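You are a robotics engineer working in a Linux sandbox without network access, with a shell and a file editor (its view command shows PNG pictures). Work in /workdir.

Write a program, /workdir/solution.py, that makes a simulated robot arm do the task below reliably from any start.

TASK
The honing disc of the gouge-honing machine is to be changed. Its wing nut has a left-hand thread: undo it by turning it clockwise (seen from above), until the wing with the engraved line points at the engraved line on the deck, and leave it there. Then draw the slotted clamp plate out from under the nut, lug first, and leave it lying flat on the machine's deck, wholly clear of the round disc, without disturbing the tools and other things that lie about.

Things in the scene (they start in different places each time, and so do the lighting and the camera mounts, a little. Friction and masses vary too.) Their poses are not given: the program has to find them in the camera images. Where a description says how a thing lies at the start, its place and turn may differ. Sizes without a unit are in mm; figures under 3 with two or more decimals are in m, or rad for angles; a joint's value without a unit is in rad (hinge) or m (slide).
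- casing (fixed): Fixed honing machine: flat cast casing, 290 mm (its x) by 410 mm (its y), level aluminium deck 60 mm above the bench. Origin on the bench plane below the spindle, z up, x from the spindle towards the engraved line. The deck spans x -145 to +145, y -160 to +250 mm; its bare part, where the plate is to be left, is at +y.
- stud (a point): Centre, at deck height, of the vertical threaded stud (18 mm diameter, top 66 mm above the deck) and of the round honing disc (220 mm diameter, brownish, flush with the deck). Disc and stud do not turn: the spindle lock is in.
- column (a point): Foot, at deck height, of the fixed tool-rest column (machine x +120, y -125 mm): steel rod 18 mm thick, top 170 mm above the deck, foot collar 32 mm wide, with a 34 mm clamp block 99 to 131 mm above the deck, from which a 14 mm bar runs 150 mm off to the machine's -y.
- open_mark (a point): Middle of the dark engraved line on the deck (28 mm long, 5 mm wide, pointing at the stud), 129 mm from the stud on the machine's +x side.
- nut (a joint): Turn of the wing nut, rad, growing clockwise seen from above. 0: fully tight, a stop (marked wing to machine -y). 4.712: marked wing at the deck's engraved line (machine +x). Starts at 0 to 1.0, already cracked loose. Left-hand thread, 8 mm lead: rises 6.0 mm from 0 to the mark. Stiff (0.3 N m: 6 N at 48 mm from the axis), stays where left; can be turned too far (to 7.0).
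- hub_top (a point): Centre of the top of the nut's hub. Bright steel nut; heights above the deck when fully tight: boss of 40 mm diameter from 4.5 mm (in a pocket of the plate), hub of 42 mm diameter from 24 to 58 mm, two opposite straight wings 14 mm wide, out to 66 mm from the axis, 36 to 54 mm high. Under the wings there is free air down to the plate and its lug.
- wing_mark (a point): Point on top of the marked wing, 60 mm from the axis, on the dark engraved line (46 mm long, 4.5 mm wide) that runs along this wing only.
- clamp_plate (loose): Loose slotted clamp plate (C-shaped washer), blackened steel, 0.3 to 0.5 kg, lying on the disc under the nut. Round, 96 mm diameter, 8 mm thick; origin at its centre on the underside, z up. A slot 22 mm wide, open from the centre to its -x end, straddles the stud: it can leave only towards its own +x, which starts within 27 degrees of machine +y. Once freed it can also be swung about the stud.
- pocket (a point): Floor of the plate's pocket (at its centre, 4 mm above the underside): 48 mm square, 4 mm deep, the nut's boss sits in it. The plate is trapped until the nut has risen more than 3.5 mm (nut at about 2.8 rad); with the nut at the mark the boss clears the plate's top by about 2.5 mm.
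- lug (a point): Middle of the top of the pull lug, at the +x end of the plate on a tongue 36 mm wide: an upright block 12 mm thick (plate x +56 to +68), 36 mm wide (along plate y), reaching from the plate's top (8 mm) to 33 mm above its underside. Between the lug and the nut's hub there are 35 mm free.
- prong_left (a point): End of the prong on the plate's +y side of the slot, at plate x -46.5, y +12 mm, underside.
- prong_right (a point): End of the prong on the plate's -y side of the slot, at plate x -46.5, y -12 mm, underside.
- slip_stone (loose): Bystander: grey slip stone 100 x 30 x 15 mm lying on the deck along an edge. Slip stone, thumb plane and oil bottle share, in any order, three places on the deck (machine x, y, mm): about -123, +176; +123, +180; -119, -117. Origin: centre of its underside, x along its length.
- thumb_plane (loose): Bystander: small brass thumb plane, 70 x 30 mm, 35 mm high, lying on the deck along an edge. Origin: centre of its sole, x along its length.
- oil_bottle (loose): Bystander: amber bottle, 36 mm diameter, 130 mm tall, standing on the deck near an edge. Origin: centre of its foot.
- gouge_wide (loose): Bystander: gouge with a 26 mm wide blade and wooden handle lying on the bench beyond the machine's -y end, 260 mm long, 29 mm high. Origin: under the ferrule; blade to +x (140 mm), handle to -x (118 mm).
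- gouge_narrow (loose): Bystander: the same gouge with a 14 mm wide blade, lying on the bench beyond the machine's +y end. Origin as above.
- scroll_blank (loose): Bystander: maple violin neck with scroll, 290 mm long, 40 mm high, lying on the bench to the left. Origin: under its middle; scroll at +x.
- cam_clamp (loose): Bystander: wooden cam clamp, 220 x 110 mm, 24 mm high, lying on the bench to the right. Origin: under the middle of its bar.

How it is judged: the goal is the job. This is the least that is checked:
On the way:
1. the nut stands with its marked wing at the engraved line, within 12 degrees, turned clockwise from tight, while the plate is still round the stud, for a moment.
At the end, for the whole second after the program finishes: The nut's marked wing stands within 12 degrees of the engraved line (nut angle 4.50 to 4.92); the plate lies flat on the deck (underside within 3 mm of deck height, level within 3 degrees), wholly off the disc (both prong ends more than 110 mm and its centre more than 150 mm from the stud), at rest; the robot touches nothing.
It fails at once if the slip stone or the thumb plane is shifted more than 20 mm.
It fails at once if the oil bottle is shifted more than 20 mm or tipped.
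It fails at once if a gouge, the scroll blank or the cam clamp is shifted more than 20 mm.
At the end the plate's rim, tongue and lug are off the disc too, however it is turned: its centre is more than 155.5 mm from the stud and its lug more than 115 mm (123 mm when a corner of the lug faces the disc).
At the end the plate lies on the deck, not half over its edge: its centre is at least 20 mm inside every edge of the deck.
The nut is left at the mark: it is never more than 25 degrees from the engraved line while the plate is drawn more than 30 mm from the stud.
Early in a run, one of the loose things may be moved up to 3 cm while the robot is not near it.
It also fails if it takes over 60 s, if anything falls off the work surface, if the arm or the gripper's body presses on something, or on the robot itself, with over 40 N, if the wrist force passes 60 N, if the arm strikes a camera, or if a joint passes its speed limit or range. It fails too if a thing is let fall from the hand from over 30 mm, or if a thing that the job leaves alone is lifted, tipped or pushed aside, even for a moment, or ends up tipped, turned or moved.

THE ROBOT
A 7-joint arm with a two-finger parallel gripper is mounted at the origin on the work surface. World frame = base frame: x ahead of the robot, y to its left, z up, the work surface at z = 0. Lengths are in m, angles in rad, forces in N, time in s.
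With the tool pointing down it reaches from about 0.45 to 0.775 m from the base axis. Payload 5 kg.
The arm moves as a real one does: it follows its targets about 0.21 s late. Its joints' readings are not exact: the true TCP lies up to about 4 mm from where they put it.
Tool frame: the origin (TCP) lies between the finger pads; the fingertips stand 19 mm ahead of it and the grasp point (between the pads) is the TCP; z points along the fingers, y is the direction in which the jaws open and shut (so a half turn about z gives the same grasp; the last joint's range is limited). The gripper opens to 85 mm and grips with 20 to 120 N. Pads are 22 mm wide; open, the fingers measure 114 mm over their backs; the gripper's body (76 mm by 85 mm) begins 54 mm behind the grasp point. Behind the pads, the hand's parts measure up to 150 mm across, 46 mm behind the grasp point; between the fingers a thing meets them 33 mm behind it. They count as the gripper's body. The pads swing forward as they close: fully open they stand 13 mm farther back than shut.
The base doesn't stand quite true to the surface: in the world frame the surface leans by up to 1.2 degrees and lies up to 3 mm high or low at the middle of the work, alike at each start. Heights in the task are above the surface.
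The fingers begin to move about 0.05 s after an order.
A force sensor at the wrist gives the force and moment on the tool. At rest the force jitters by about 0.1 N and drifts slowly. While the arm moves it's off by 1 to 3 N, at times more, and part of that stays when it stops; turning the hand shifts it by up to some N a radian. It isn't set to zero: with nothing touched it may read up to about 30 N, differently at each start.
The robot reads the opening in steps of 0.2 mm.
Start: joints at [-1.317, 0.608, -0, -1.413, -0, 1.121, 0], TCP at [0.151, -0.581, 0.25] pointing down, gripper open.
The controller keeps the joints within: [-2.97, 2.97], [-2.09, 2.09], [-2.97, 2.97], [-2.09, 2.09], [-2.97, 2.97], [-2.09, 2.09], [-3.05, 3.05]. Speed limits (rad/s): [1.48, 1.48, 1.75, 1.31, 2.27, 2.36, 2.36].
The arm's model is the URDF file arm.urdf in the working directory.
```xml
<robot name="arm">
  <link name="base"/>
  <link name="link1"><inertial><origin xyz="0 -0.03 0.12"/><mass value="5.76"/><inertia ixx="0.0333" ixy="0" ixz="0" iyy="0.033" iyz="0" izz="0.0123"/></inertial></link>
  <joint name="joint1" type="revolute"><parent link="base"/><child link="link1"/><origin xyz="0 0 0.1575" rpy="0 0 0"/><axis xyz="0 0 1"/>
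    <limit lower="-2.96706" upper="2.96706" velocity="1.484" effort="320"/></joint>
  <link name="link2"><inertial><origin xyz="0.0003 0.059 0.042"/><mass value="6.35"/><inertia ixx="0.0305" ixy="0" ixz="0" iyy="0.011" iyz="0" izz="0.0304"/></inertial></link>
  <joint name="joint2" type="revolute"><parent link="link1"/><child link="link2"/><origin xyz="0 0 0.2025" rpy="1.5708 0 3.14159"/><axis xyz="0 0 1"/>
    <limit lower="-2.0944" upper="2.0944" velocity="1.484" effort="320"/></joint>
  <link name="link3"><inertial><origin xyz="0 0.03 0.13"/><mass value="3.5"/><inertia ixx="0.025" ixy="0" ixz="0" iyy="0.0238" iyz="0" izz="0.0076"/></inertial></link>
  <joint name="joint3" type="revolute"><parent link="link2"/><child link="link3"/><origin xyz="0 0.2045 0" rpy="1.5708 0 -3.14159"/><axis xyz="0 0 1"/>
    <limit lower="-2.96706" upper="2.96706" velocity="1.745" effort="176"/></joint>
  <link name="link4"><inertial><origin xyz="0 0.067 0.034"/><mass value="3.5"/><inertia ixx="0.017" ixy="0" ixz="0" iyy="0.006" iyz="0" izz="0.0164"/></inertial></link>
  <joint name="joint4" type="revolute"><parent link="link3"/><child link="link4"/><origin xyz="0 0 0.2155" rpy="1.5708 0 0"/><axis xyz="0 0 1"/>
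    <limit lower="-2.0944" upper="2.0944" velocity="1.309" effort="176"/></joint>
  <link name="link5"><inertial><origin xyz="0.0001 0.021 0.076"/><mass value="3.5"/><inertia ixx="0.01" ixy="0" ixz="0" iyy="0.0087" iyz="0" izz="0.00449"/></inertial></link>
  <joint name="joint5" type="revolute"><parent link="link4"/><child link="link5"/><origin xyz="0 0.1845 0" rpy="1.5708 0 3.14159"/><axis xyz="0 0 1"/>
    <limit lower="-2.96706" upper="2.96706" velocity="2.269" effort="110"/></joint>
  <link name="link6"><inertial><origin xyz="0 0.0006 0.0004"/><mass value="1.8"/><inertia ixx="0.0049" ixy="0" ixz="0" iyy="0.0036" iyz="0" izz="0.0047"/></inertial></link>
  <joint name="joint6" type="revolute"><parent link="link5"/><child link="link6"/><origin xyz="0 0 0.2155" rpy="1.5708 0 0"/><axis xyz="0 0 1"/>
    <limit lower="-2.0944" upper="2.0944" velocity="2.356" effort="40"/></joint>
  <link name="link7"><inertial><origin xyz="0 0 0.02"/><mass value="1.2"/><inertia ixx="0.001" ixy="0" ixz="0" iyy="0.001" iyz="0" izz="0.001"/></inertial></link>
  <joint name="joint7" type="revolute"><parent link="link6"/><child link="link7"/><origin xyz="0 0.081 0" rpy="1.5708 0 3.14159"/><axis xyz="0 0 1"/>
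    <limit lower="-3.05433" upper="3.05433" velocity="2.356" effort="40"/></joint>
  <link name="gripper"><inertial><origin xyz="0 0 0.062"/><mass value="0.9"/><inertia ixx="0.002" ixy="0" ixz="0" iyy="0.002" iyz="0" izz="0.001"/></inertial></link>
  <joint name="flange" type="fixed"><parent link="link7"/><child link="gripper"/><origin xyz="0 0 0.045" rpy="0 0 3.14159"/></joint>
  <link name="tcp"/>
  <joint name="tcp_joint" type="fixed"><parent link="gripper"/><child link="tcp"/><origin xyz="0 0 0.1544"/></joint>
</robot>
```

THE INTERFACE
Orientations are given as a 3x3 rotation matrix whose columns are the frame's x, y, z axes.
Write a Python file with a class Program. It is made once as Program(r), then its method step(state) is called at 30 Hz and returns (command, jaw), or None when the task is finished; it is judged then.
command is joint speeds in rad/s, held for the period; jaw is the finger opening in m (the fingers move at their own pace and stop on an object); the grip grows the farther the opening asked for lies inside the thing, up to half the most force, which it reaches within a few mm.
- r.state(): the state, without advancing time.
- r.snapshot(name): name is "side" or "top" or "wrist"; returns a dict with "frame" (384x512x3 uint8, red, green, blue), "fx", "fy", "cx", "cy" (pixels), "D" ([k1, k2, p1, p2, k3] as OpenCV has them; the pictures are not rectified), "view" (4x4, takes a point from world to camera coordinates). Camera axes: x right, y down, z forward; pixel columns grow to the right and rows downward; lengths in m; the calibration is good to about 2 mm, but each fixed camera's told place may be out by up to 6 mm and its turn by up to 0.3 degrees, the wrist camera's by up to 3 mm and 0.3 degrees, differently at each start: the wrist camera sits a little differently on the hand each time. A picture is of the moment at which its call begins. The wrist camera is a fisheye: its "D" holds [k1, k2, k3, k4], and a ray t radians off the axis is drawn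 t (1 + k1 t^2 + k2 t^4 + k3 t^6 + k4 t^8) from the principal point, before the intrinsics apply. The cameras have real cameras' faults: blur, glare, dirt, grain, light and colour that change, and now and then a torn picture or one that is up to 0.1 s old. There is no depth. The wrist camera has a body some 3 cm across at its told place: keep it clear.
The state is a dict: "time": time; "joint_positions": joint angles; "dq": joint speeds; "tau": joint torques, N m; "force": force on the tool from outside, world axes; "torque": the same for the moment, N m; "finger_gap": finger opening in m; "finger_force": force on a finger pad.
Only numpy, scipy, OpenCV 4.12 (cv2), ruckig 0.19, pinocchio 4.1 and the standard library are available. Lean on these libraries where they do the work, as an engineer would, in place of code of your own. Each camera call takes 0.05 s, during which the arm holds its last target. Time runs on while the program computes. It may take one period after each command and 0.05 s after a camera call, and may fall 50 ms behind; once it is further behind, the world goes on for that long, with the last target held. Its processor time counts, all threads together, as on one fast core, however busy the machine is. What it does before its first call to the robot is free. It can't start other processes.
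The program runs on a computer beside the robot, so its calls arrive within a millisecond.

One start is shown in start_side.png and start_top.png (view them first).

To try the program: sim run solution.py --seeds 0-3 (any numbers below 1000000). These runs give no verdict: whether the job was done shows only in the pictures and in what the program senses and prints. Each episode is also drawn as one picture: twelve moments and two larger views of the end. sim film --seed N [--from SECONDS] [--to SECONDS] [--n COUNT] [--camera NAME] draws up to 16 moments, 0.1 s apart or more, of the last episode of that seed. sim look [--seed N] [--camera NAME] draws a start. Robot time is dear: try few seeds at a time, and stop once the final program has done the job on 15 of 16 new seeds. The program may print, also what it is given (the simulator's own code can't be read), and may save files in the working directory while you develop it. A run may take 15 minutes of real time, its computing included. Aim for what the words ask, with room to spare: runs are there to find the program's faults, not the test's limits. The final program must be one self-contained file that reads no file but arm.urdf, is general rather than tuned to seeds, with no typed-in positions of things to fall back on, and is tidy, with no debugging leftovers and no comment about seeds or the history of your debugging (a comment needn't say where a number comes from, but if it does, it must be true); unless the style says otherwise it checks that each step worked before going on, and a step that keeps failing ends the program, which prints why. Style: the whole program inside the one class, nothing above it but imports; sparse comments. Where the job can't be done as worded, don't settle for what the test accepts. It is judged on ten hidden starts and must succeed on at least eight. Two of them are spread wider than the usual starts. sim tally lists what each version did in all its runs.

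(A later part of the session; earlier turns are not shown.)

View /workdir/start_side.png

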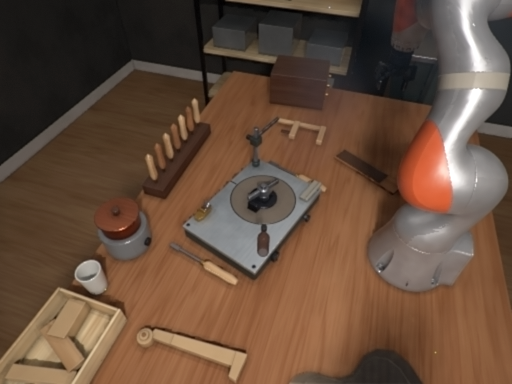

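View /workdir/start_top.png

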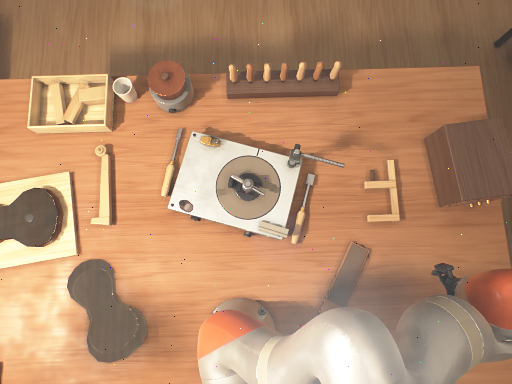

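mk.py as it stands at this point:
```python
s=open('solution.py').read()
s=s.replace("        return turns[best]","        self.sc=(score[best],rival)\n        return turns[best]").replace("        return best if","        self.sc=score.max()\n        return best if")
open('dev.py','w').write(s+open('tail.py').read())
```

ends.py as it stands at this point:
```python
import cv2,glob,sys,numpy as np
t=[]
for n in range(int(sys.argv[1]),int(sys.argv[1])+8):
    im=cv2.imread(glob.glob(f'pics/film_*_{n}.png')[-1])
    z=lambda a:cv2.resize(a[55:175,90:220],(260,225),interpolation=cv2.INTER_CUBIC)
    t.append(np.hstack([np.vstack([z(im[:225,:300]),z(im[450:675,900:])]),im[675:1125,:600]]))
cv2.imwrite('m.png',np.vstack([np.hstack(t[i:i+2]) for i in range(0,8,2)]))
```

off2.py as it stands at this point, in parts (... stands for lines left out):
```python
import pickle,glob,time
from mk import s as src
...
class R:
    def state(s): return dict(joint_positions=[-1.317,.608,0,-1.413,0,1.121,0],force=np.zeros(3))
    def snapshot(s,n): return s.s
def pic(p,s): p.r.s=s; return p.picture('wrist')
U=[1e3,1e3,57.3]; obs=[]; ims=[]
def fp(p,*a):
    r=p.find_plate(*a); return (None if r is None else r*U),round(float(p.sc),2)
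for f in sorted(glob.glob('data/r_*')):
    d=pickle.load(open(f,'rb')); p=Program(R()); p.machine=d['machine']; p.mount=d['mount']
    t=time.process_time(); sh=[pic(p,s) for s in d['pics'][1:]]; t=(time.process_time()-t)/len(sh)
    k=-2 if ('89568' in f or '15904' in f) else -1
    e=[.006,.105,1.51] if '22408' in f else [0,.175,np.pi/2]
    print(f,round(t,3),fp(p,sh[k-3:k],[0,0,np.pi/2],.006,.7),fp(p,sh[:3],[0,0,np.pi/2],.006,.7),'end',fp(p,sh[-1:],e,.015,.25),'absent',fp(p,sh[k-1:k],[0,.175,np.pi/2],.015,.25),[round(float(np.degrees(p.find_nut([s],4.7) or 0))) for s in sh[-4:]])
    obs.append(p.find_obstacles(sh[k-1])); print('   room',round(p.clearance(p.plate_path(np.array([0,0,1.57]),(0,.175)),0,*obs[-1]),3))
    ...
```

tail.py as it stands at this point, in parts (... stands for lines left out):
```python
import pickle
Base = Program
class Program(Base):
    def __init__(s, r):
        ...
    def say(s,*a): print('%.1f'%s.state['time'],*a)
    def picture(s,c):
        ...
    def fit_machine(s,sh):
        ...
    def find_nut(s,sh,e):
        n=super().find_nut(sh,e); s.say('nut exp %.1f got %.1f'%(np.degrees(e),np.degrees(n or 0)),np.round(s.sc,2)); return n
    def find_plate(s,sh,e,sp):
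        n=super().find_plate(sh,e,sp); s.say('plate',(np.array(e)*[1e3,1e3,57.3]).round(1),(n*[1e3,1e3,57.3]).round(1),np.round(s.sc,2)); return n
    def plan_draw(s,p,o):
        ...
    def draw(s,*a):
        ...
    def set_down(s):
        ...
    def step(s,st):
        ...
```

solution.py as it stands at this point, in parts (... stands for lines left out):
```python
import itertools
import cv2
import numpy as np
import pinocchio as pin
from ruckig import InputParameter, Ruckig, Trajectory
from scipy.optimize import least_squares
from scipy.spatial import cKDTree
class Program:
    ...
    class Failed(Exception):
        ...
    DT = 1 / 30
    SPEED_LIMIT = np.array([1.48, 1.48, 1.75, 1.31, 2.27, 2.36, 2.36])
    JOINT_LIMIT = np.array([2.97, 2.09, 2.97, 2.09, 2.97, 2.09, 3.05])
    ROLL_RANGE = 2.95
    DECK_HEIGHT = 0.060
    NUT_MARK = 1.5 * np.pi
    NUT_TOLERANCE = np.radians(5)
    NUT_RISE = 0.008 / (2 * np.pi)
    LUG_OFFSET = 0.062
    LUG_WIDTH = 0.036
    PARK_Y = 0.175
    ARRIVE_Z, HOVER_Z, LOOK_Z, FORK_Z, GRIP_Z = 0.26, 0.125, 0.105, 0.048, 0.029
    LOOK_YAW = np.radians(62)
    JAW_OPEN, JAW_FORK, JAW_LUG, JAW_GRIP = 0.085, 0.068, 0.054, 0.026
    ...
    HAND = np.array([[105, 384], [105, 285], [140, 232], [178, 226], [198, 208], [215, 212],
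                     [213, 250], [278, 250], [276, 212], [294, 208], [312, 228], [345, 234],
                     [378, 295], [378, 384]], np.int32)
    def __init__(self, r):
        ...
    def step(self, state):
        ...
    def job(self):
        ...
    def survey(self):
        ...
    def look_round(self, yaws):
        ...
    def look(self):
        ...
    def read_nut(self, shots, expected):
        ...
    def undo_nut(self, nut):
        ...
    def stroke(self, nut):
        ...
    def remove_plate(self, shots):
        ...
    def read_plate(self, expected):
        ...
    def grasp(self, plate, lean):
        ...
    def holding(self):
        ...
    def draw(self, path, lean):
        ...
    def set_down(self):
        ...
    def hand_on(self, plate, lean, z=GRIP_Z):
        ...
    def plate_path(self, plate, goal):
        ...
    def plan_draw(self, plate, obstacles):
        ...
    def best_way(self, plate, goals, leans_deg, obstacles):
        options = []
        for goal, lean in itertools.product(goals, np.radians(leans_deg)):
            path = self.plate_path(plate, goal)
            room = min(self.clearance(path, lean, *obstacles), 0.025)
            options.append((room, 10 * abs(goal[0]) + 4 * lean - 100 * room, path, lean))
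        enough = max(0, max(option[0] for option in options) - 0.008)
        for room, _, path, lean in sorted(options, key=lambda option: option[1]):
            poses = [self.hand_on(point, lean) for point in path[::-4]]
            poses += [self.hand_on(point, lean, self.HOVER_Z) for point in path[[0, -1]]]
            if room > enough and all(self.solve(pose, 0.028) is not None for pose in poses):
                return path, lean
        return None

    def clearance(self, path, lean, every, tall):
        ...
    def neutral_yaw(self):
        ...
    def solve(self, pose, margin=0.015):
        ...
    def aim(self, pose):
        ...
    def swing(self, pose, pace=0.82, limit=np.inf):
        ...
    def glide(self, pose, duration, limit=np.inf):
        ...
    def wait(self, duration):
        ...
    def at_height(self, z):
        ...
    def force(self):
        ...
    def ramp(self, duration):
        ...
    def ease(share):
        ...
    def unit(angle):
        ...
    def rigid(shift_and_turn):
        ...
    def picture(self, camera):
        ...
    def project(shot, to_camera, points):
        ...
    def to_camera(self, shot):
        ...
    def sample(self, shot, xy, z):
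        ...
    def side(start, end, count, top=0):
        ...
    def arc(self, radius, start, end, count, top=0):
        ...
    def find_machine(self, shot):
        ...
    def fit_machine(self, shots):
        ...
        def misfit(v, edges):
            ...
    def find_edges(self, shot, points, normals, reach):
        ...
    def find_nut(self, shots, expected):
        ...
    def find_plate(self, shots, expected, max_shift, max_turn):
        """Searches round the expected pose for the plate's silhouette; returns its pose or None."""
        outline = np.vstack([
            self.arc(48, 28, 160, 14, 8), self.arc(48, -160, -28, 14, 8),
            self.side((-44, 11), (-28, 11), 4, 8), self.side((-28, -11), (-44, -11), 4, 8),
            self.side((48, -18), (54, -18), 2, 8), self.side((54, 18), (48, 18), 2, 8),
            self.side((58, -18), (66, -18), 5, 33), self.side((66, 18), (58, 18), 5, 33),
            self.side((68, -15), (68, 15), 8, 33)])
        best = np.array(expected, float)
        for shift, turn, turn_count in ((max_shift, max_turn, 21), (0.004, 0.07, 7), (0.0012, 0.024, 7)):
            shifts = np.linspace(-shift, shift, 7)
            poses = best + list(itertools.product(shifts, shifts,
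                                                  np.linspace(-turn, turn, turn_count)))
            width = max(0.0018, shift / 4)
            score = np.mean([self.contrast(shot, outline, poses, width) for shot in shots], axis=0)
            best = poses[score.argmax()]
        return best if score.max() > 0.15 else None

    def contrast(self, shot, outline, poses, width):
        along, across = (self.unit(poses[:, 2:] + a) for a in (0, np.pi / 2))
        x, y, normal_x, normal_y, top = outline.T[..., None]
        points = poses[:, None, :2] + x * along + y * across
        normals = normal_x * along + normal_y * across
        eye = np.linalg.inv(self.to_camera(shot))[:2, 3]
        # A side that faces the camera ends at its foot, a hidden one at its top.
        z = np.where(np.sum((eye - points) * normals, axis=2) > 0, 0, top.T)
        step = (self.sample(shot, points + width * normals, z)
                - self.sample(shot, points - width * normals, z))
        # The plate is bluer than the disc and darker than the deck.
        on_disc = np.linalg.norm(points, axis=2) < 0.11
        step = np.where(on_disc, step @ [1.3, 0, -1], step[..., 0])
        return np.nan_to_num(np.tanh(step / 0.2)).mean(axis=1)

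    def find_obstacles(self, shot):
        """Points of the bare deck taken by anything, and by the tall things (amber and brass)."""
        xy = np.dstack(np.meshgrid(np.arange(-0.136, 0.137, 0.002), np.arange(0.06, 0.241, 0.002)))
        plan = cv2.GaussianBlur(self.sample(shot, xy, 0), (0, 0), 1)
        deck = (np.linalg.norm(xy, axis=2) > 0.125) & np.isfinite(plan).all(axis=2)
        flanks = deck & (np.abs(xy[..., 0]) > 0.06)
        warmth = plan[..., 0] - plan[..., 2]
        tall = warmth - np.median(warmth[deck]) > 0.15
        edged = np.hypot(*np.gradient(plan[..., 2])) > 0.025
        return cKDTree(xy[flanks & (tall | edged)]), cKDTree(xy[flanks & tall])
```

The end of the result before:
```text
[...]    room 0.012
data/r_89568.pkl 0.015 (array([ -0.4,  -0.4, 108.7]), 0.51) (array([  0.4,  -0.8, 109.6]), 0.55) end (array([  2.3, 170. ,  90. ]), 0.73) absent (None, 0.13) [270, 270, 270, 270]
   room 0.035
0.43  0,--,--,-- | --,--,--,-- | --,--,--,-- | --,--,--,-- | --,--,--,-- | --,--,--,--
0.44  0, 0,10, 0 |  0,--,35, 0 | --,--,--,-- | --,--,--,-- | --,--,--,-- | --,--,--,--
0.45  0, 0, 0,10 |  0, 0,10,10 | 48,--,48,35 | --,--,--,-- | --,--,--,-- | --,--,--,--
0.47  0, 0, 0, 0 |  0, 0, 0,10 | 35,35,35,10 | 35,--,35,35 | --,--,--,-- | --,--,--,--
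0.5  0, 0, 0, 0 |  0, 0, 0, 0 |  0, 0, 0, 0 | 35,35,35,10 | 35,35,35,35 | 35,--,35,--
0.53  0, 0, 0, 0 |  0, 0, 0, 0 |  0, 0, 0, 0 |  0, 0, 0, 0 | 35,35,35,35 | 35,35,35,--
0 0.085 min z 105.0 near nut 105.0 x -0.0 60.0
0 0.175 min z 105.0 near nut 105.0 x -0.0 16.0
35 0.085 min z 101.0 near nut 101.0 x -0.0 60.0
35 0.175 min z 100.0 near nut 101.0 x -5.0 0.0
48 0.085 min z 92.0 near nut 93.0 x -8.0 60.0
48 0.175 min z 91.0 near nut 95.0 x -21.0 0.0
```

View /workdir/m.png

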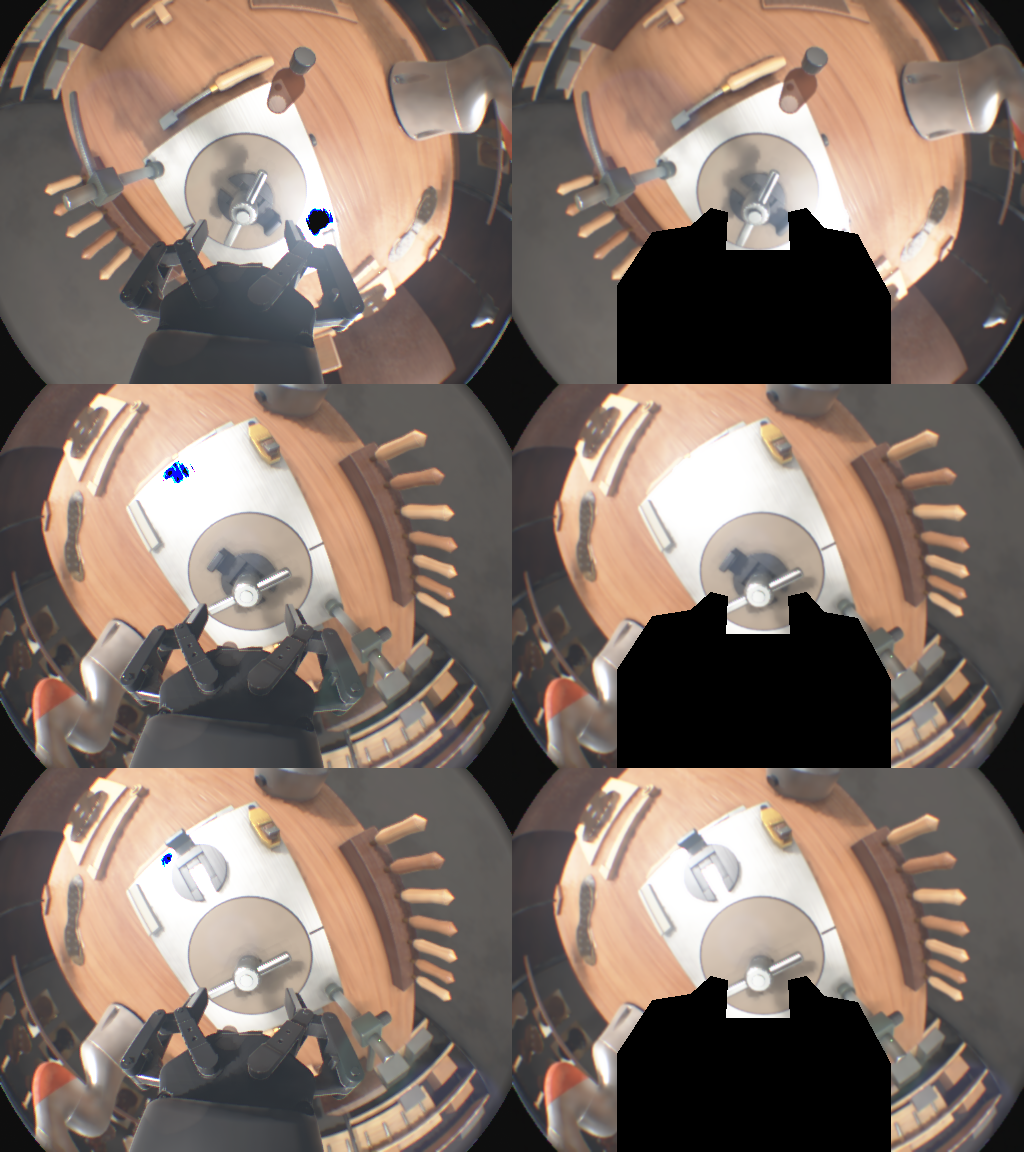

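```bash
cd /workdir; cat > t3.py <<'E'
exec(open('off2.py').read().split('for f in sorted')[0])
rows=[]
for f in sorted(glob.glob('data/r_*')):
    d=pickle.load(open(f,'rb')); p=Program(R()); p.machine=d['machine']; p.mount=d['mount']
    sh=[pic(p,s) for s in d['pics'][1:]]; k=-2 if ('89568' in f or '15904' in f) else -1
    xy=np.dstack(np.meshgrid(np.arange(-.15,.15,.0007),np.arange(.27,.04,-.0007)))
    a,b=[np.nan_to_num(np.exp(p.sample(s,xy,0))-12).clip(0,255).astype('u1') for s in (sh[k-1],sh[-1])]
    for t,c in zip(p.find_obstacles(sh[k-1]),((0,200,0),(255,0,0))):
        for x,y in t.data: a[int((.27-y)/.0007),int((x+.15)/.0007)]=c
    rows.append(np.hstack([a,b]))
cv2.imwrite('m.png',np.hstack([np.vstack(rows[:3]),np.vstack(rows[3:])])[...,::-1])
E
python3 t3.py
```

View /workdir/m.png

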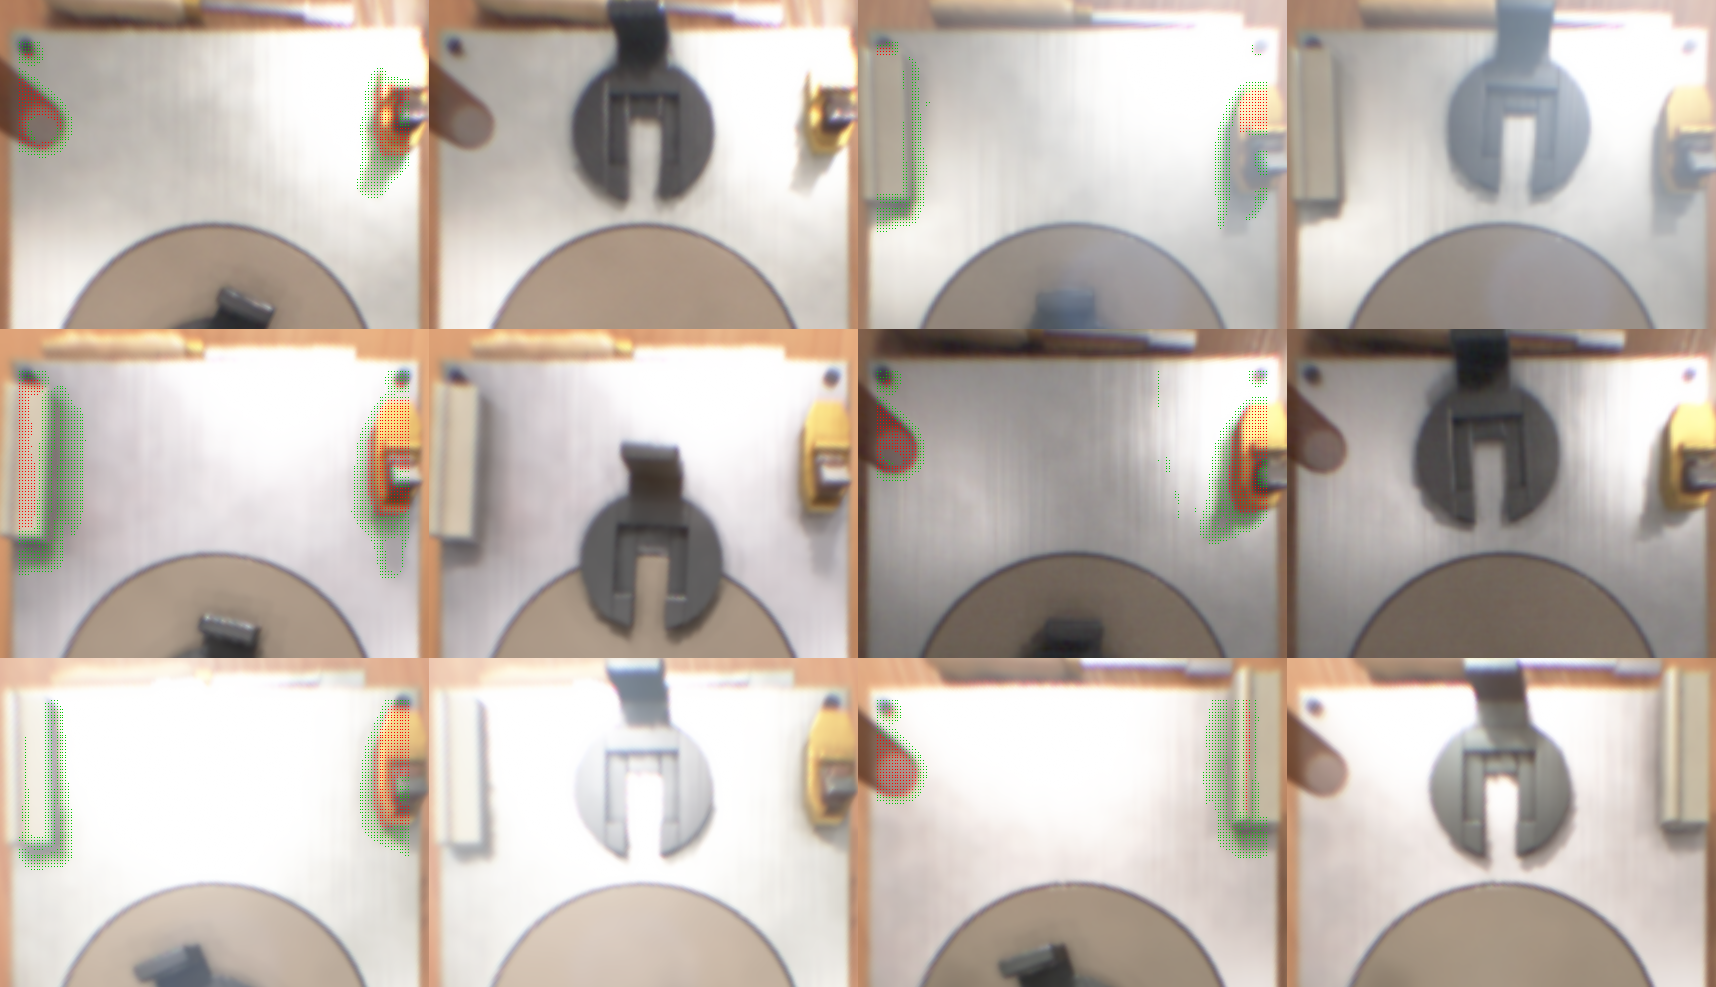

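```bash
cd /workdir; python3 - <<'E'
s=open('solution.py').read()
def rep(a,b):
    global s
    assert s.count(a)==1,a
    s=s.replace(a,b)
rep("((max_shift, max_turn, 21), (0.004, 0.07, 7), (0.0012, 0.024, 7)):","((max_shift, max_turn, 17), (0.006, 0.09, 7),\n                                        (0.003, 0.045, 7), (0.001, 0.018, 5)):")
rep("step[..., 0])","0.7 * step[..., 0])")
rep("score.max() > 0.15","score.max() > 0.2")
rep("""        edged = np.hypot(*np.gradient(plan[..., 2])) > 0.025
""","""        edged = cv2.medianBlur(np.nan_to_num(np.hypot(*np.gradient(plan[..., 2]))), 5) > 0.027
""")
rep("enough = max(0, max(option[0] for option in options) - 0.008)","enough = np.clip(max(option[0] for option in options) - 0.005, 0, 0.012)")
open('solution.py','w').write(s)
s=open('tail.py').read()
rep("def find_plate(s,sh,e,sp):","def find_plate(s,sh,e,*sp):")
rep("super().find_plate(sh,e,sp)","super().find_plate(sh,e,*sp)")
rep("(n*[1e3,1e3,57.3]).round(1)","n is not None and (n*[1e3,1e3,57.3]).round(1)")
open('tail.py','w').write(s)
E
OMP_NUM_THREADS=1 python3 off2.py | head -18; python3 mk.py; cp dev.py forced.py; cat >> forced.py <<'E'
    def best_way(s,plate,goals,leans,ob):
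        if len(leans)==4: return super().best_way(plate,goals,[48],ob)
        return super().best_way(plate,goals[2:],[10],ob) if len(goals)==3 else None
E
sim run dev.py --seeds 110-111; sim run forced.py --seeds 110
```

```text
data/r_15904.pkl 0.016 (array([-0.3,  0. , 66.1]), 0.61) (array([-0.3, -0.3, 67. ]), 0.59) end (array([  1. , 175. ,  89.1]), 0.84) absent (None, 0.12) [269, 270, 270, 270]
   room 0.033
data/r_22408.pkl 0.016 (array([-0.3, -0.7, 75.8]), 0.57) (array([-0.3,  0. , 76.7]), 0.5) end (array([  6.7, 105.3,  86.5]), 0.81) absent (None, 0.06) [269, 269, 269, 269]
   room 0.033
data/r_47644.pkl 0.016 (array([ -0.3,   0. , 112.8]), 0.45) (array([ -0.7,   0.3, 113. ]), 0.48) end (array([  1.3, 175.7,  90.3]), 0.4) absent (None, 0.01) [269, 269, 269, 269]
   room 0.037
data/r_60126.pkl 0.015 (array([-0.3, -0.7, 92.1]), 0.37) (array([ 0. , -0.3, 93.3]), 0.37) end (array([ 11.7, 179. ,  86.4]), 0.6) absent (None, 0.08) [270, 270, 269, 270]
   room 0.043
data/r_75271.pkl 0.016 (array([-0.7, -0.3, 88.3]), 0.52) (array([ 0. , -0.7, 88.3]), 0.51) end (array([ -9.3, 180. ,  92.7]), 0.77) absent (None, 0.18) [269, 269, 270, 271]
   room 0.012
data/r_89568.pkl 0.016 (array([ -0.3,  -0.3, 108.7]), 0.51) (array([  0.3,  -0.7, 109.7]), 0.55) end (array([  2. , 170.7,  90.5]), 0.62) absent (None, 0.1) [270, 270, 270, 270]
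   room 0.035
0.43  0,35,--,-- |  0,--,--,-- | --,--,--,-- | --,--,--,-- | --,--,--,-- | --,--,--,--
0.44  0, 0,10, 0 |  0,35, 0, 0 | --,--,48,-- | --,--,--,-- | --,--,--,-- | --,--,--,--
0.45  0, 0, 0,10 |  0, 0,10,10 | 48,48,48,35 | --,--,48,-- | --,--,--,-- | --,--,--,--
0.47  0, 0, 0, 0 |  0, 0, 0,10 |  0,35,10,10 | 35,35,35,35 | --,--,48,-- | --,--,--,--
0.5  0, 0, 0, 0 |  0, 0, 0, 0 |  0, 0, 0, 0 | 10,35,10,10 | 35,35,35,35 | 35,35,35,--
0.53  0, 0, 0, 0 |  0, 0, 0, 0 |  0, 0, 0, 0 |  0, 0, 0, 0 | 35,35,35,35 | 35,35,35,--
seed 110: ran (33.88 s, 0.17 s of it while the program computed)
  peaks (forces smoothed over 0.04 s; joint_speed as a share of its limit): {'wrist_N': 13.38, 'joint_speed': 0.82}
  printed:
    7.7 machine True [550.9 -53.7  59.9] [ 0.4 -0.5 -9.7] [0.1 1.4 0.5]
    7.7 nut exp 28.6 got 53.4 [ 0.26 -0.04]
    14.8 nut exp 270.0 got 268.5 [ 0.3  -0.01]
    19.2 nut exp 268.5 got 268.5 [ 0.39 -0.03]
    19.2 plate [ 0.  0. 90.] [ -0.3   0.  112.8] 0.45
    19.2 plan [  0. 175.  90.] 0.0 room 0.037
    29.6 draw F [-1.8 -2.3 -2.3] [ 0.8  0.3 10.6] end [-0.1 -0.1 -2.3] gap 34.6 34.6 z 29.2
    29.8 down z 28.4
    32.4 plate [  0. 175.  90.] [  1.3 175.7  90.8] 0.41
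    32.4 nut exp 268.5 got 270.0 [ 0.36 -0.02]
    Done: nut +0.0 deg from the mark, plate centre at (1, 176) mm from the stud
    id 47644
seed 111: ran (49.69 s, 0.17 s of it while the program computed)
  peaks (forces smoothed over 0.04 s; joint_speed as a share of its limit): {'wrist_N': 14.8, 'joint_speed': 0.82}
  printed:
    7.6 machine True [ 432.8 -148.2   57.3] [ 0.2 -0.8  7. ] [-0.2  1.4  1.2]
    7.6 nut exp 28.6 got 44.4 [ 0.56 -0.05]
    14.7 nut exp 224.1 got 223.4 [ 0.42 -0.  ]
    21.1 nut exp 270.0 got 269.3 [ 0.68 -0.06]
    25.5 nut exp 269.3 got 268.5 [ 0.41 -0.06]
    25.5 plate [ 0.  0. 90.] [-0.7 -1.  75.8] 0.56
    25.5 plan [18. 83. 78.] 0.17 room 0.015
    33.3 draw F [-3.3 -2.  -3.8] [ 0.6  0.5 14.3] end [-0.   0.  -3.5] gap 34.6 34.8 z 29.3
    33.7 down z 28.1
    36.1 plate [17.7 83.1 78. ] [18.7 83.5 78. ] 0.8
    36.1 plan [  0. 175.  90.] 0.61 room 0.019
    44.8 draw F [-1.7 -2.6 -4. ] [1.2 0.2 9.1] end [ 0.1 -0.4 -3.7] gap 34.6 34.8 z 29.2
    45.3 down z 27.7
    48.2 plate [  0. 175.  90.] [  0.3 174.3  90. ] 0.76
    48.2 nut exp 268.5 got 270.0 [ 0.23 -0.01]
    Done: nut +0.0 deg from the mark, plate centre at (0, 174) mm from the stud
    id 22408
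seed 110 drawn, picture: /workdir/pics/film_54_110.png
seed 111 drawn, picture: /workdir/pics/film_54_111.png
2 run
seed 110: ran (45.35 s, 0.12 s of it while the program computed)
  peaks (forces smoothed over 0.04 s; joint_speed as a share of its limit): {'wrist_N': 13.28, 'joint_speed': 0.82}
  printed:
    7.7 machine True [550.9 -53.7  59.9] [ 0.4 -0.5 -9.7] [0.1 1.4 0.5]
    7.7 nut exp 28.6 got 53.4 [ 0.26 -0.04]
    14.8 nut exp 270.0 got 268.5 [ 0.3  -0.01]
    19.2 nut exp 268.5 got 268.5 [ 0.41 -0.03]
    19.2 plate [ 0.  0. 90.] [ -0.3  -0.3 112.8] 0.45
    19.2 plan [35. 78. 66.] 0.17 room 0.015
    28.2 draw F [-4.1 -2.6  2.3] [ 0.6  0.8 10.9] end [-0.6 -1.2  4.3] gap 34.6 34.6 z 29.8
    28.2 down z 29.8
    30.6 plate [34.6 77.7 66. ] [35.9 77.  66.5] 0.68
    30.6 plan [  0. 175.  90.] 0.84 room 0.008
    40.1 draw F [-1.6 -2.  -3.5] [1.2 0.9 5. ] end [ 0.2 -0.3 -3.1] gap 34.6 34.6 z 29.0
    40.7 down z 27.3
    43.9 plate [  0. 175.  90.] [  0.  177.   89.9] 0.4
    43.9 nut exp 268.5 got 270.0 [ 0.35 -0.02]
    Done: nut +0.0 deg from the mark, plate centre at (0, 177) mm from the stud
    id 47644
seed 110 drawn, picture: /workdir/pics/film_55_110.png
1 run
```

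```bash
cd /workdir; for s in 200-203 204-207; do sim run solution.py --seeds $s | grep -v -e drawn -e printed; done; python3 ends.py 200
```

View /workdir/m.png

```text
seed 200: ran (34.27 s, 0.18 s of it while the program computed)
  peaks (forces smoothed over 0.04 s; joint_speed as a share of its limit): {'wrist_N': 11.78, 'joint_speed': 0.82}
    Done: nut -0.7 deg from the mark, plate centre at (-1, 176) mm from the stud
seed 201: ran (40.32 s, 0.18 s of it while the program computed)
  peaks (forces smoothed over 0.04 s; joint_speed as a share of its limit): {'wrist_N': 11.85, 'joint_speed': 0.82}
    Done: nut -0.7 deg from the mark, plate centre at (2, 175) mm from the stud
seed 202: ran (48.93 s, 0.18 s of it while the program computed)
  peaks (forces smoothed over 0.04 s; joint_speed as a share of its limit): {'wrist_N': 15.54, 'joint_speed': 0.82}
    Done: nut +0.0 deg from the mark, plate centre at (20, 174) mm from the stud
seed 203: ran (40.14 s, 0.11 s of it while the program computed)
  peaks (forces smoothed over 0.04 s; joint_speed as a share of its limit): {'wrist_N': 14.62, 'joint_speed': 0.82}
    Done: nut +0.0 deg from the mark, plate centre at (1, 175) mm from the stud
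4 run
seed 204: ran (41.02 s, 0.18 s of it while the program computed)
  peaks (forces smoothed over 0.04 s; joint_speed as a share of its limit): {'wrist_N': 11.32, 'joint_speed': 0.82}
    Done: nut -0.7 deg from the mark, plate centre at (2, 176) mm from the stud
seed 205: ran (39.78 s, 0.18 s of it while the program computed)
  peaks (forces smoothed over 0.04 s; joint_speed as a share of its limit): {'wrist_N': 10.49, 'joint_speed': 0.82}
    Done: nut -0.7 deg from the mark, plate centre at (1, 175) mm from the stud
seed 206: ran (43.73 s, 0.19 s of it while the program computed)
  peaks (forces smoothed over 0.04 s; joint_speed as a share of its limit): {'wrist_N': 11.76, 'joint_speed': 0.82}
    Done: nut -0.7 deg from the mark, plate centre at (1, 177) mm from the stud
seed 207: ran (39.58 s, 0.17 s of it while the program computed)
  peaks (forces smoothed over 0.04 s; joint_speed as a share of its limit): {'wrist_N': 13.12, 'joint_speed': 0.82}
    Done: nut -0.7 deg from the mark, plate centre at (3, 177) mm from the stud
4 run
```

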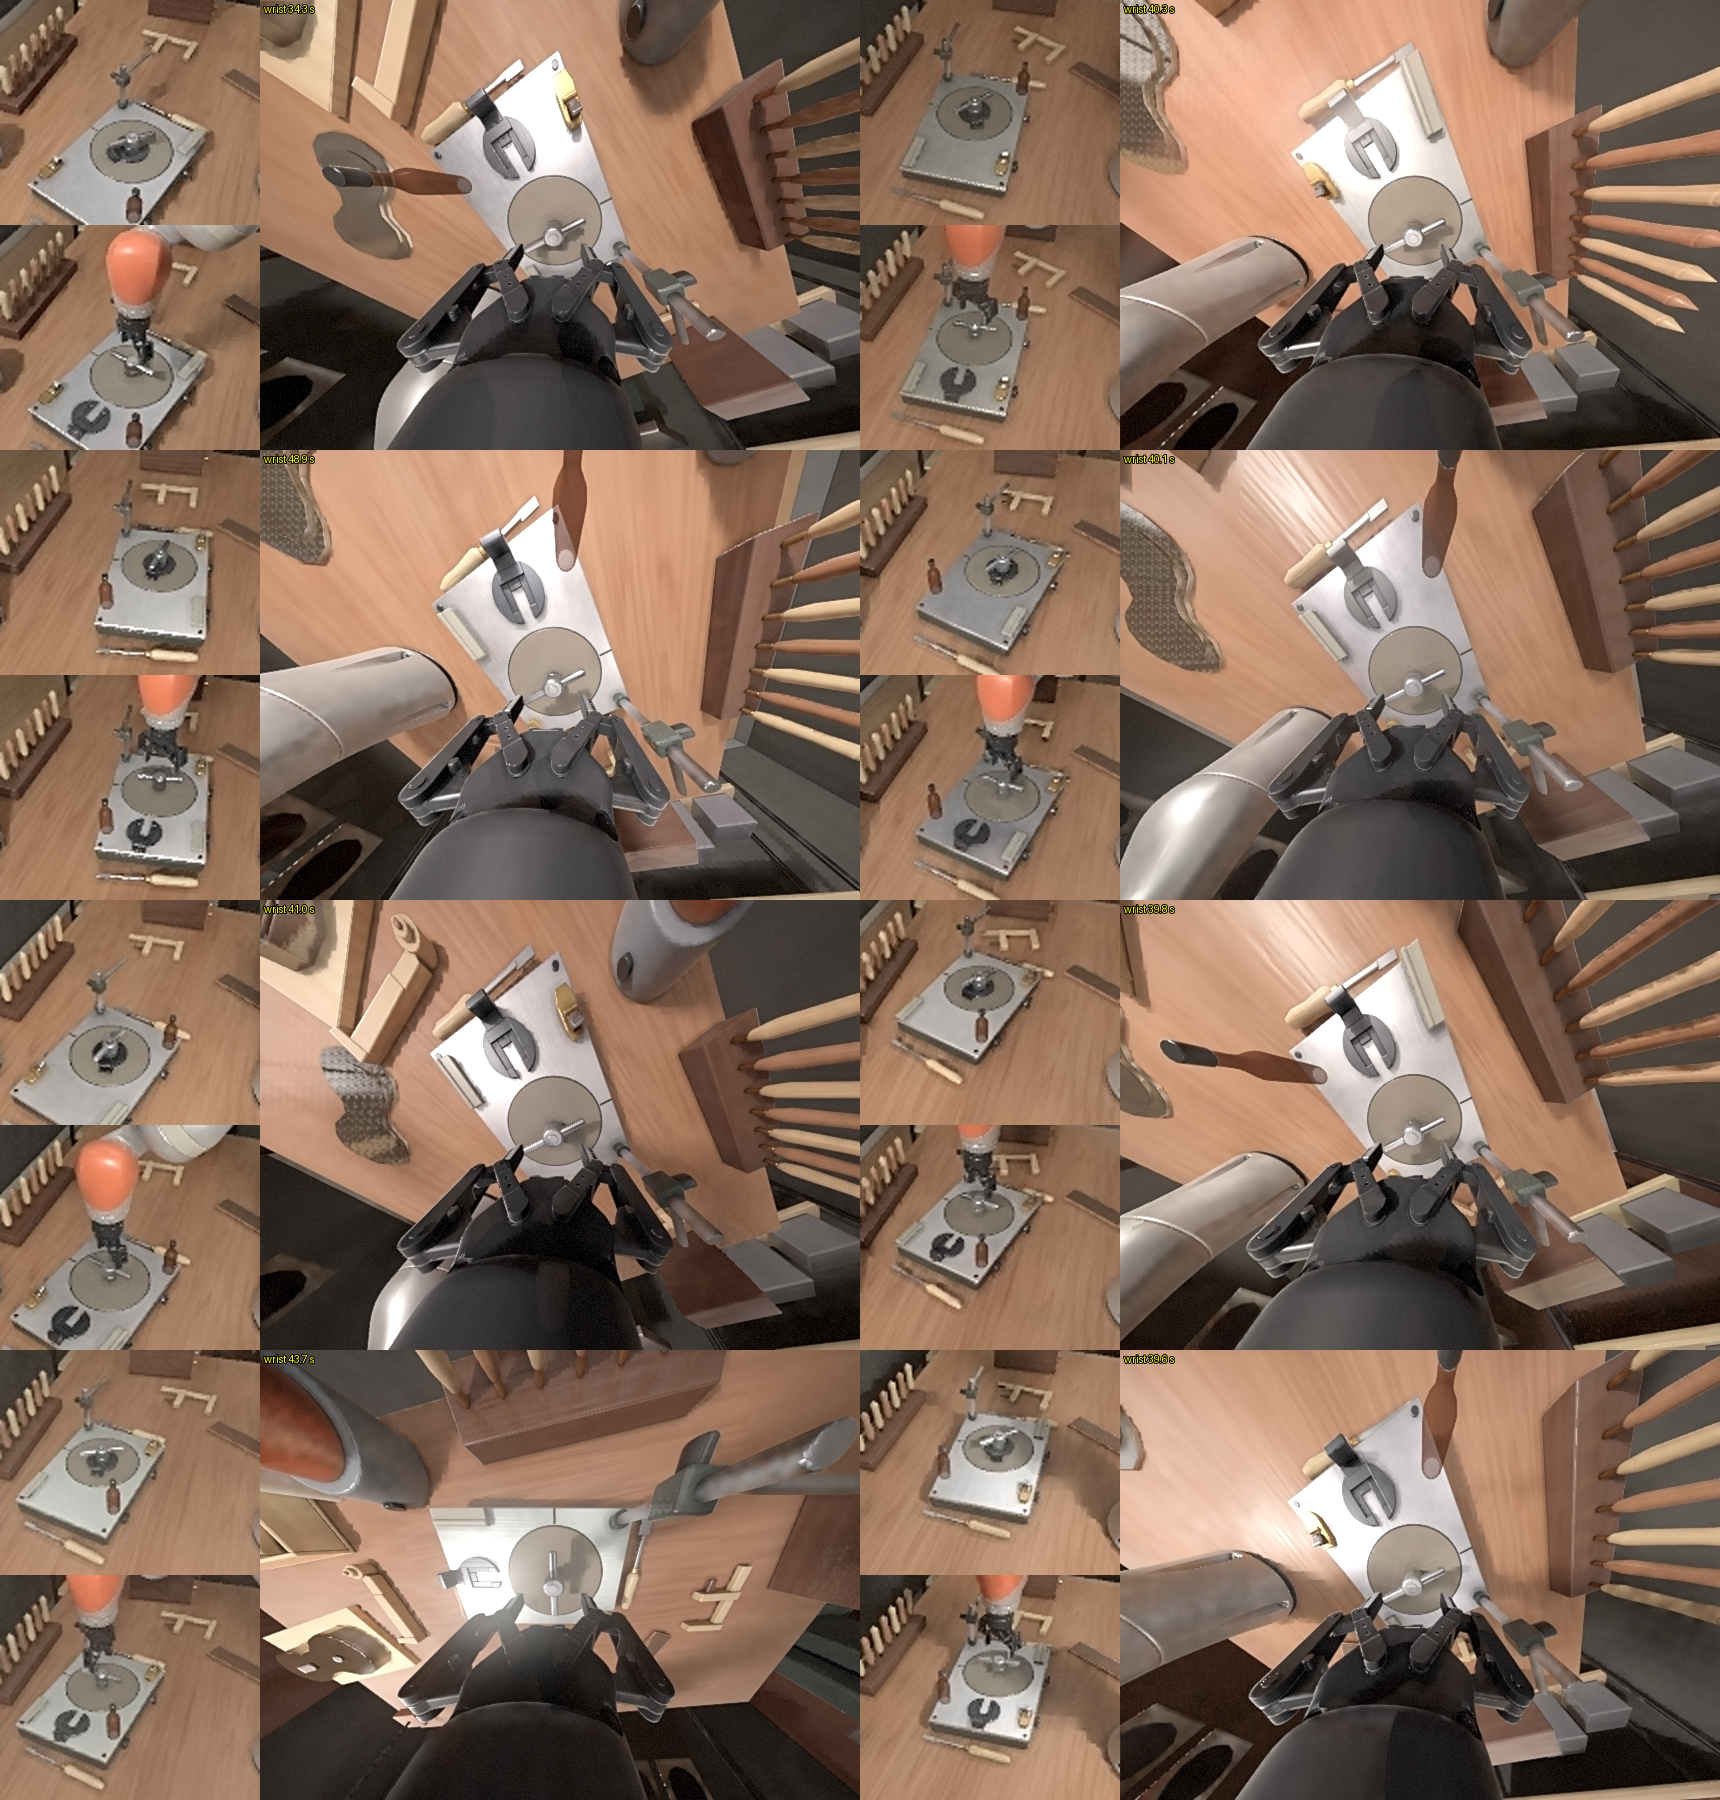

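```bash
cd /workdir; for s in 208-211 212-215; do sim run solution.py --seeds $s | grep -v -e drawn -e printed; done; python3 ends.py 208; sim tally | tail -6; grep -nE '^[^ ]|#|print|open\(' solution.py
```

View /workdir/m.png

```text
seed 208: ran (37.54 s, 0.23 s of it while the program computed)
  peaks (forces smoothed over 0.04 s; joint_speed as a share of its limit): {'wrist_N': 12.95, 'joint_speed': 0.82}
    Done: nut +0.0 deg from the mark, plate centre at (2, 175) mm from the stud
seed 209: ran (39.89 s, 0.12 s of it while the program computed)
  peaks (forces smoothed over 0.04 s; joint_speed as a share of its limit): {'wrist_N': 10.3, 'joint_speed': 0.82}
    Done: nut +0.0 deg from the mark, plate centre at (0, 177) mm from the stud
seed 210: ran (40.45 s, 0.18 s of it while the program computed)
  peaks (forces smoothed over 0.04 s; joint_speed as a share of its limit): {'wrist_N': 13.79, 'joint_speed': 0.82}
    Done: nut +0.0 deg from the mark, plate centre at (1, 176) mm from the stud
seed 211: ran (49.78 s, 0.17 s of it while the program computed)
  peaks (forces smoothed over 0.04 s; joint_speed as a share of its limit): {'wrist_N': 15.07, 'joint_speed': 0.82}
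    Done: nut +0.0 deg from the mark, plate centre at (21, 175) mm from the stud
4 run
seed 212: ran (39.48 s, 0.17 s of it while the program computed)
  peaks (forces smoothed over 0.04 s; joint_speed as a share of its limit): {'wrist_N': 13.68, 'joint_speed': 0.82}
    Done: nut -0.7 deg from the mark, plate centre at (0, 176) mm from the stud
seed 213: ran (40.42 s, 0.12 s of it while the program computed)
  peaks (forces smoothed over 0.04 s; joint_speed as a share of its limit): {'wrist_N': 12.44, 'joint_speed': 0.82}
    Done: nut +0.0 deg from the mark, plate centre at (1, 175) mm from the stud
seed 214: ran (39.58 s, 0.18 s of it while the program computed)
  peaks (forces smoothed over 0.04 s; joint_speed as a share of its limit): {'wrist_N': 13.23, 'joint_speed': 0.82}
    Done: nut +0.0 deg from the mark, plate centre at (2, 176) mm from the stud
seed 215: ran (39.86 s, 0.19 s of it while the program computed)
  peaks (forces smoothed over 0.04 s; joint_speed as a share of its limit): {'wrist_N': 11.15, 'joint_speed': 0.82}
    Done: nut -0.7 deg from the mark, plate centre at (1, 176) mm from the stud
4 run
version 6, forced.py: 2 runs, on seeds 4-5; peak wrist force 12 N, highest fall 0 mm, largest shift of a thing to be left alone 0 mm
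version 7, solution.py: 16 runs, on seeds 100-115; peak wrist force 62 N, highest fall 0 mm, largest shift of a thing to be left alone 0 mm
version 8, dev.py: 2 runs, on seeds 110-111; peak wrist force 16 N, highest fall 0 mm, largest shift of a thing to be left alone 0 mm
version 9, dev.py: 2 runs, on seeds 110-111; peak wrist force 15 N, highest fall 0 mm, largest shift of a thing to be left alone 0 mm
version 10, forced.py: 1 runs, on seeds 110; peak wrist force 13 N, highest fall 0 mm, largest shift of a thing to be left alone 0 mm
version 11, solution.py as it stands: 16 runs, on seeds 200-215; peak wrist force 16 N, highest fall 0 mm, largest shift of a thing to be left alone 0 mm
1:import itertools
3:import cv2
4:import numpy as np
5:import pinocchio as pin
6:from ruckig import InputParameter, Ruckig, Trajectory
7:from scipy.optimize import least_squares
8:from scipy.spatial import cKDTree
11:class Program:
39:    # Silhouette of the open hand in the wrist picture, in pixels.
66:            print(f"Stopped at {state['time']:.1f} s: {reason}")
73:    # ---- The job: generators that yield one joint target per period ----
90:        print(f"Done: nut {np.degrees(nut - self.NUT_MARK):+.1f} deg from the mark, "
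140:        # Wrist rolls, counted in the sense of the stroke.
226:    # ---- Planning the plate's way ----
272:        # Circles (x, y, radius) in the plate's frame that cover the plate and the hand.
280:    # ---- Motion ----
336:                print(f"The hand met something at {self.state['time']:.1f} s and backs off")
367:    # ---- Vision ----
374:        # The brightest glints come out black or in pure colours: make them white again.
450:        # Unknowns: machine pose, camera seat, and how far glare shifts each kind of edge.
530:        # A side that faces the camera ends at its foot, a hidden one at its top.
534:        # The plate is bluer than the disc and darker than the deck.
```

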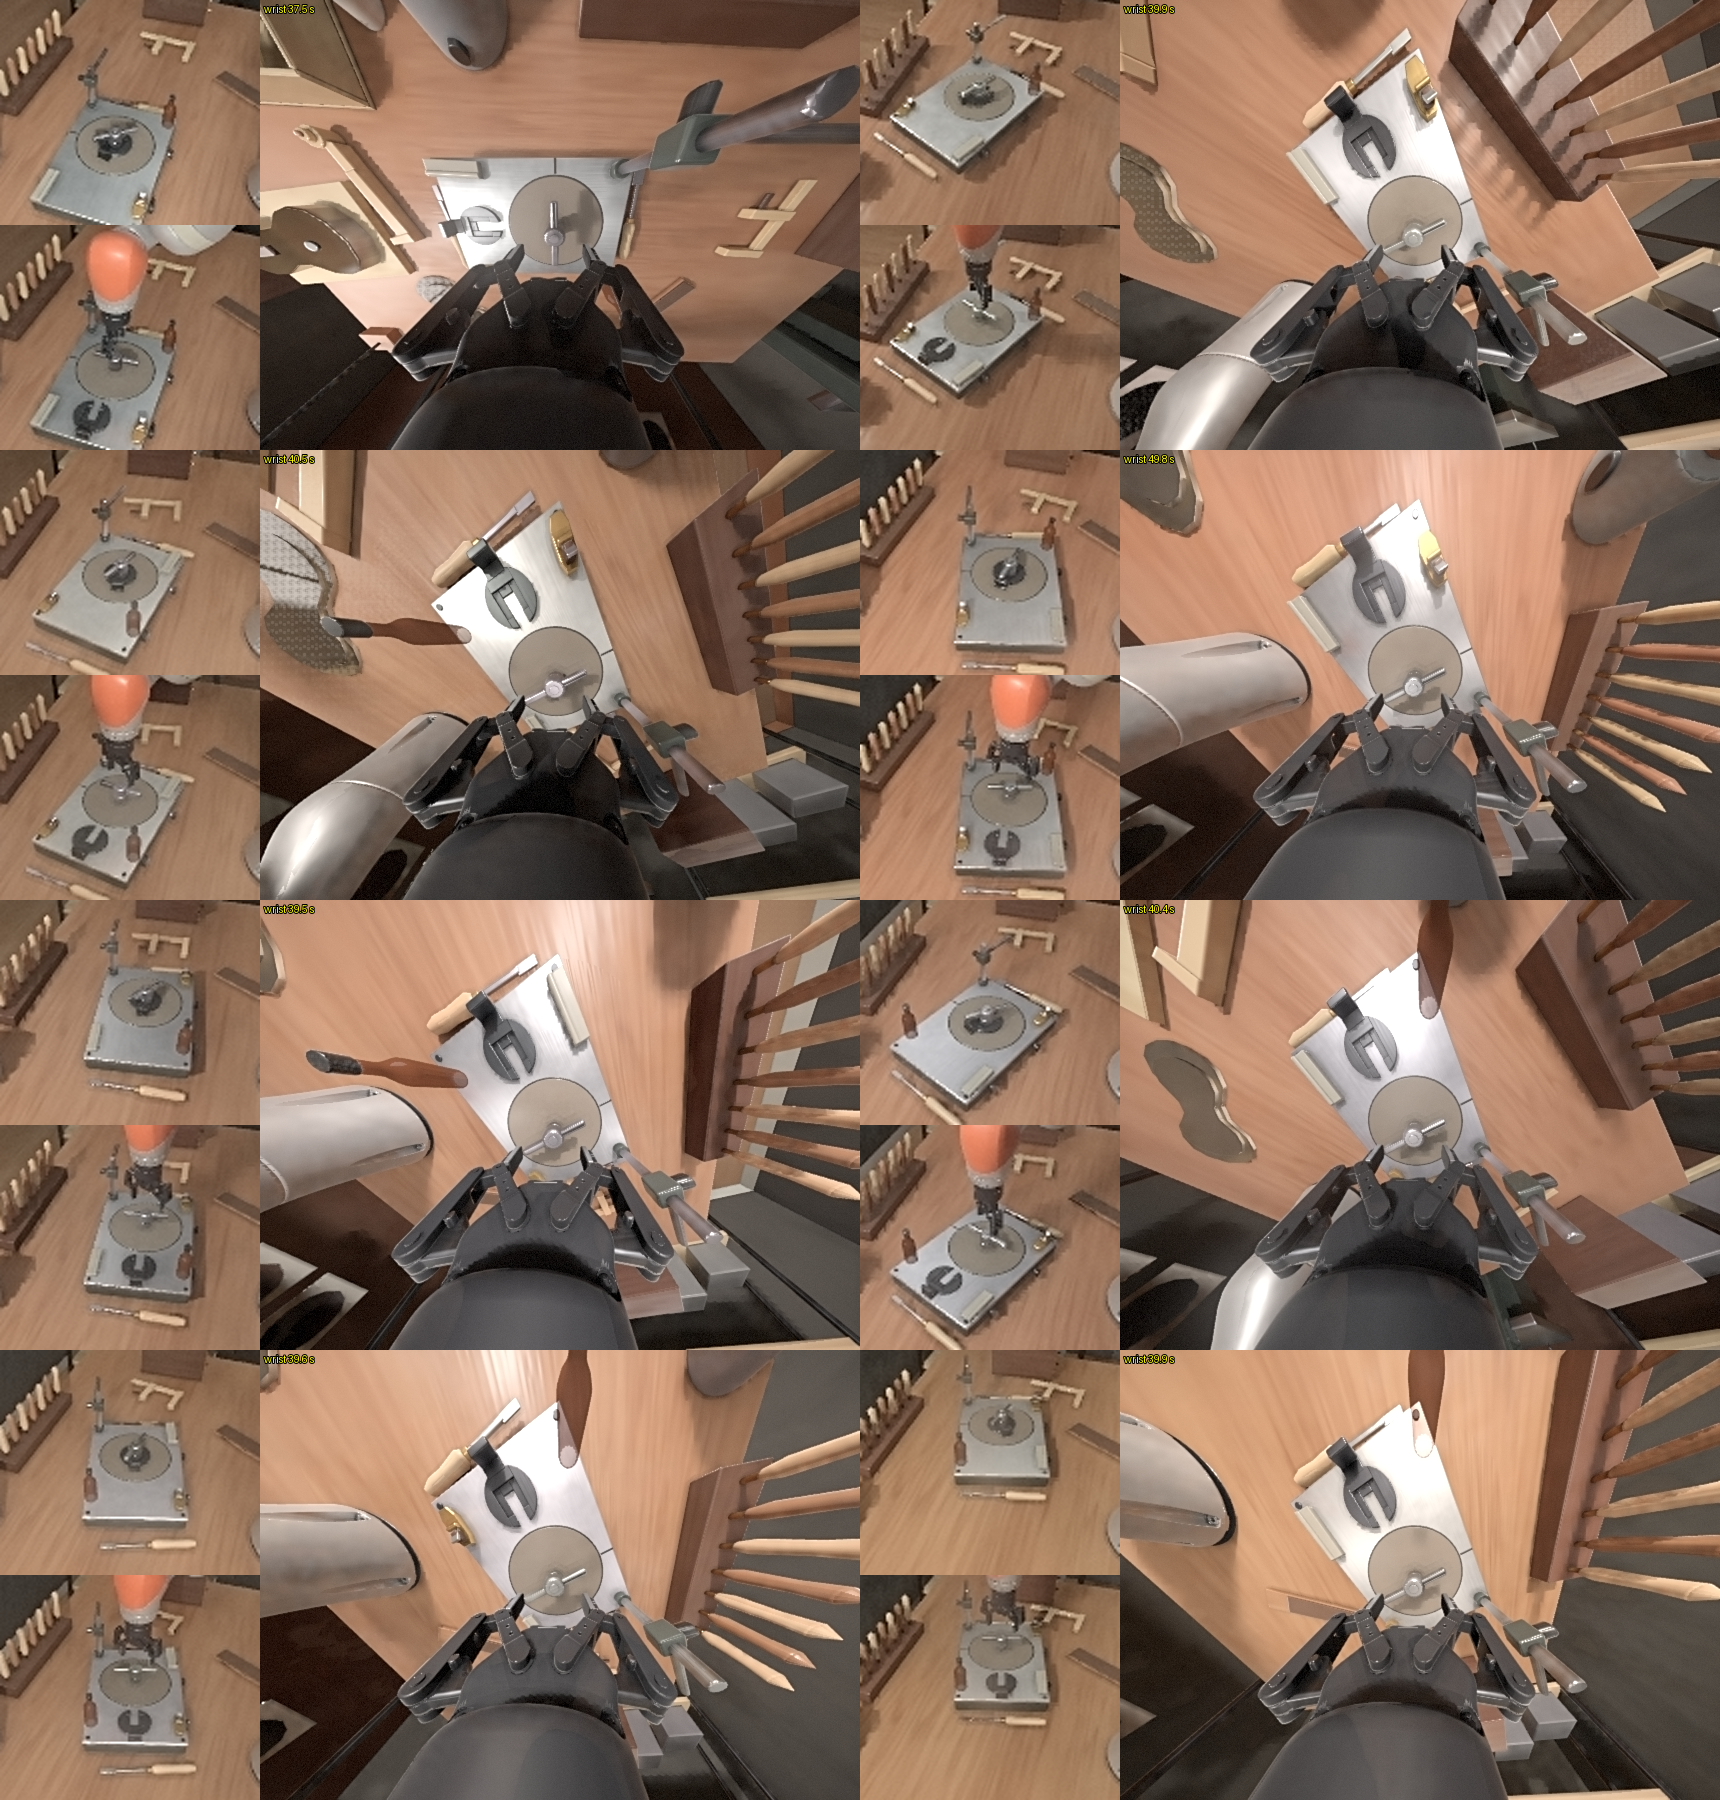

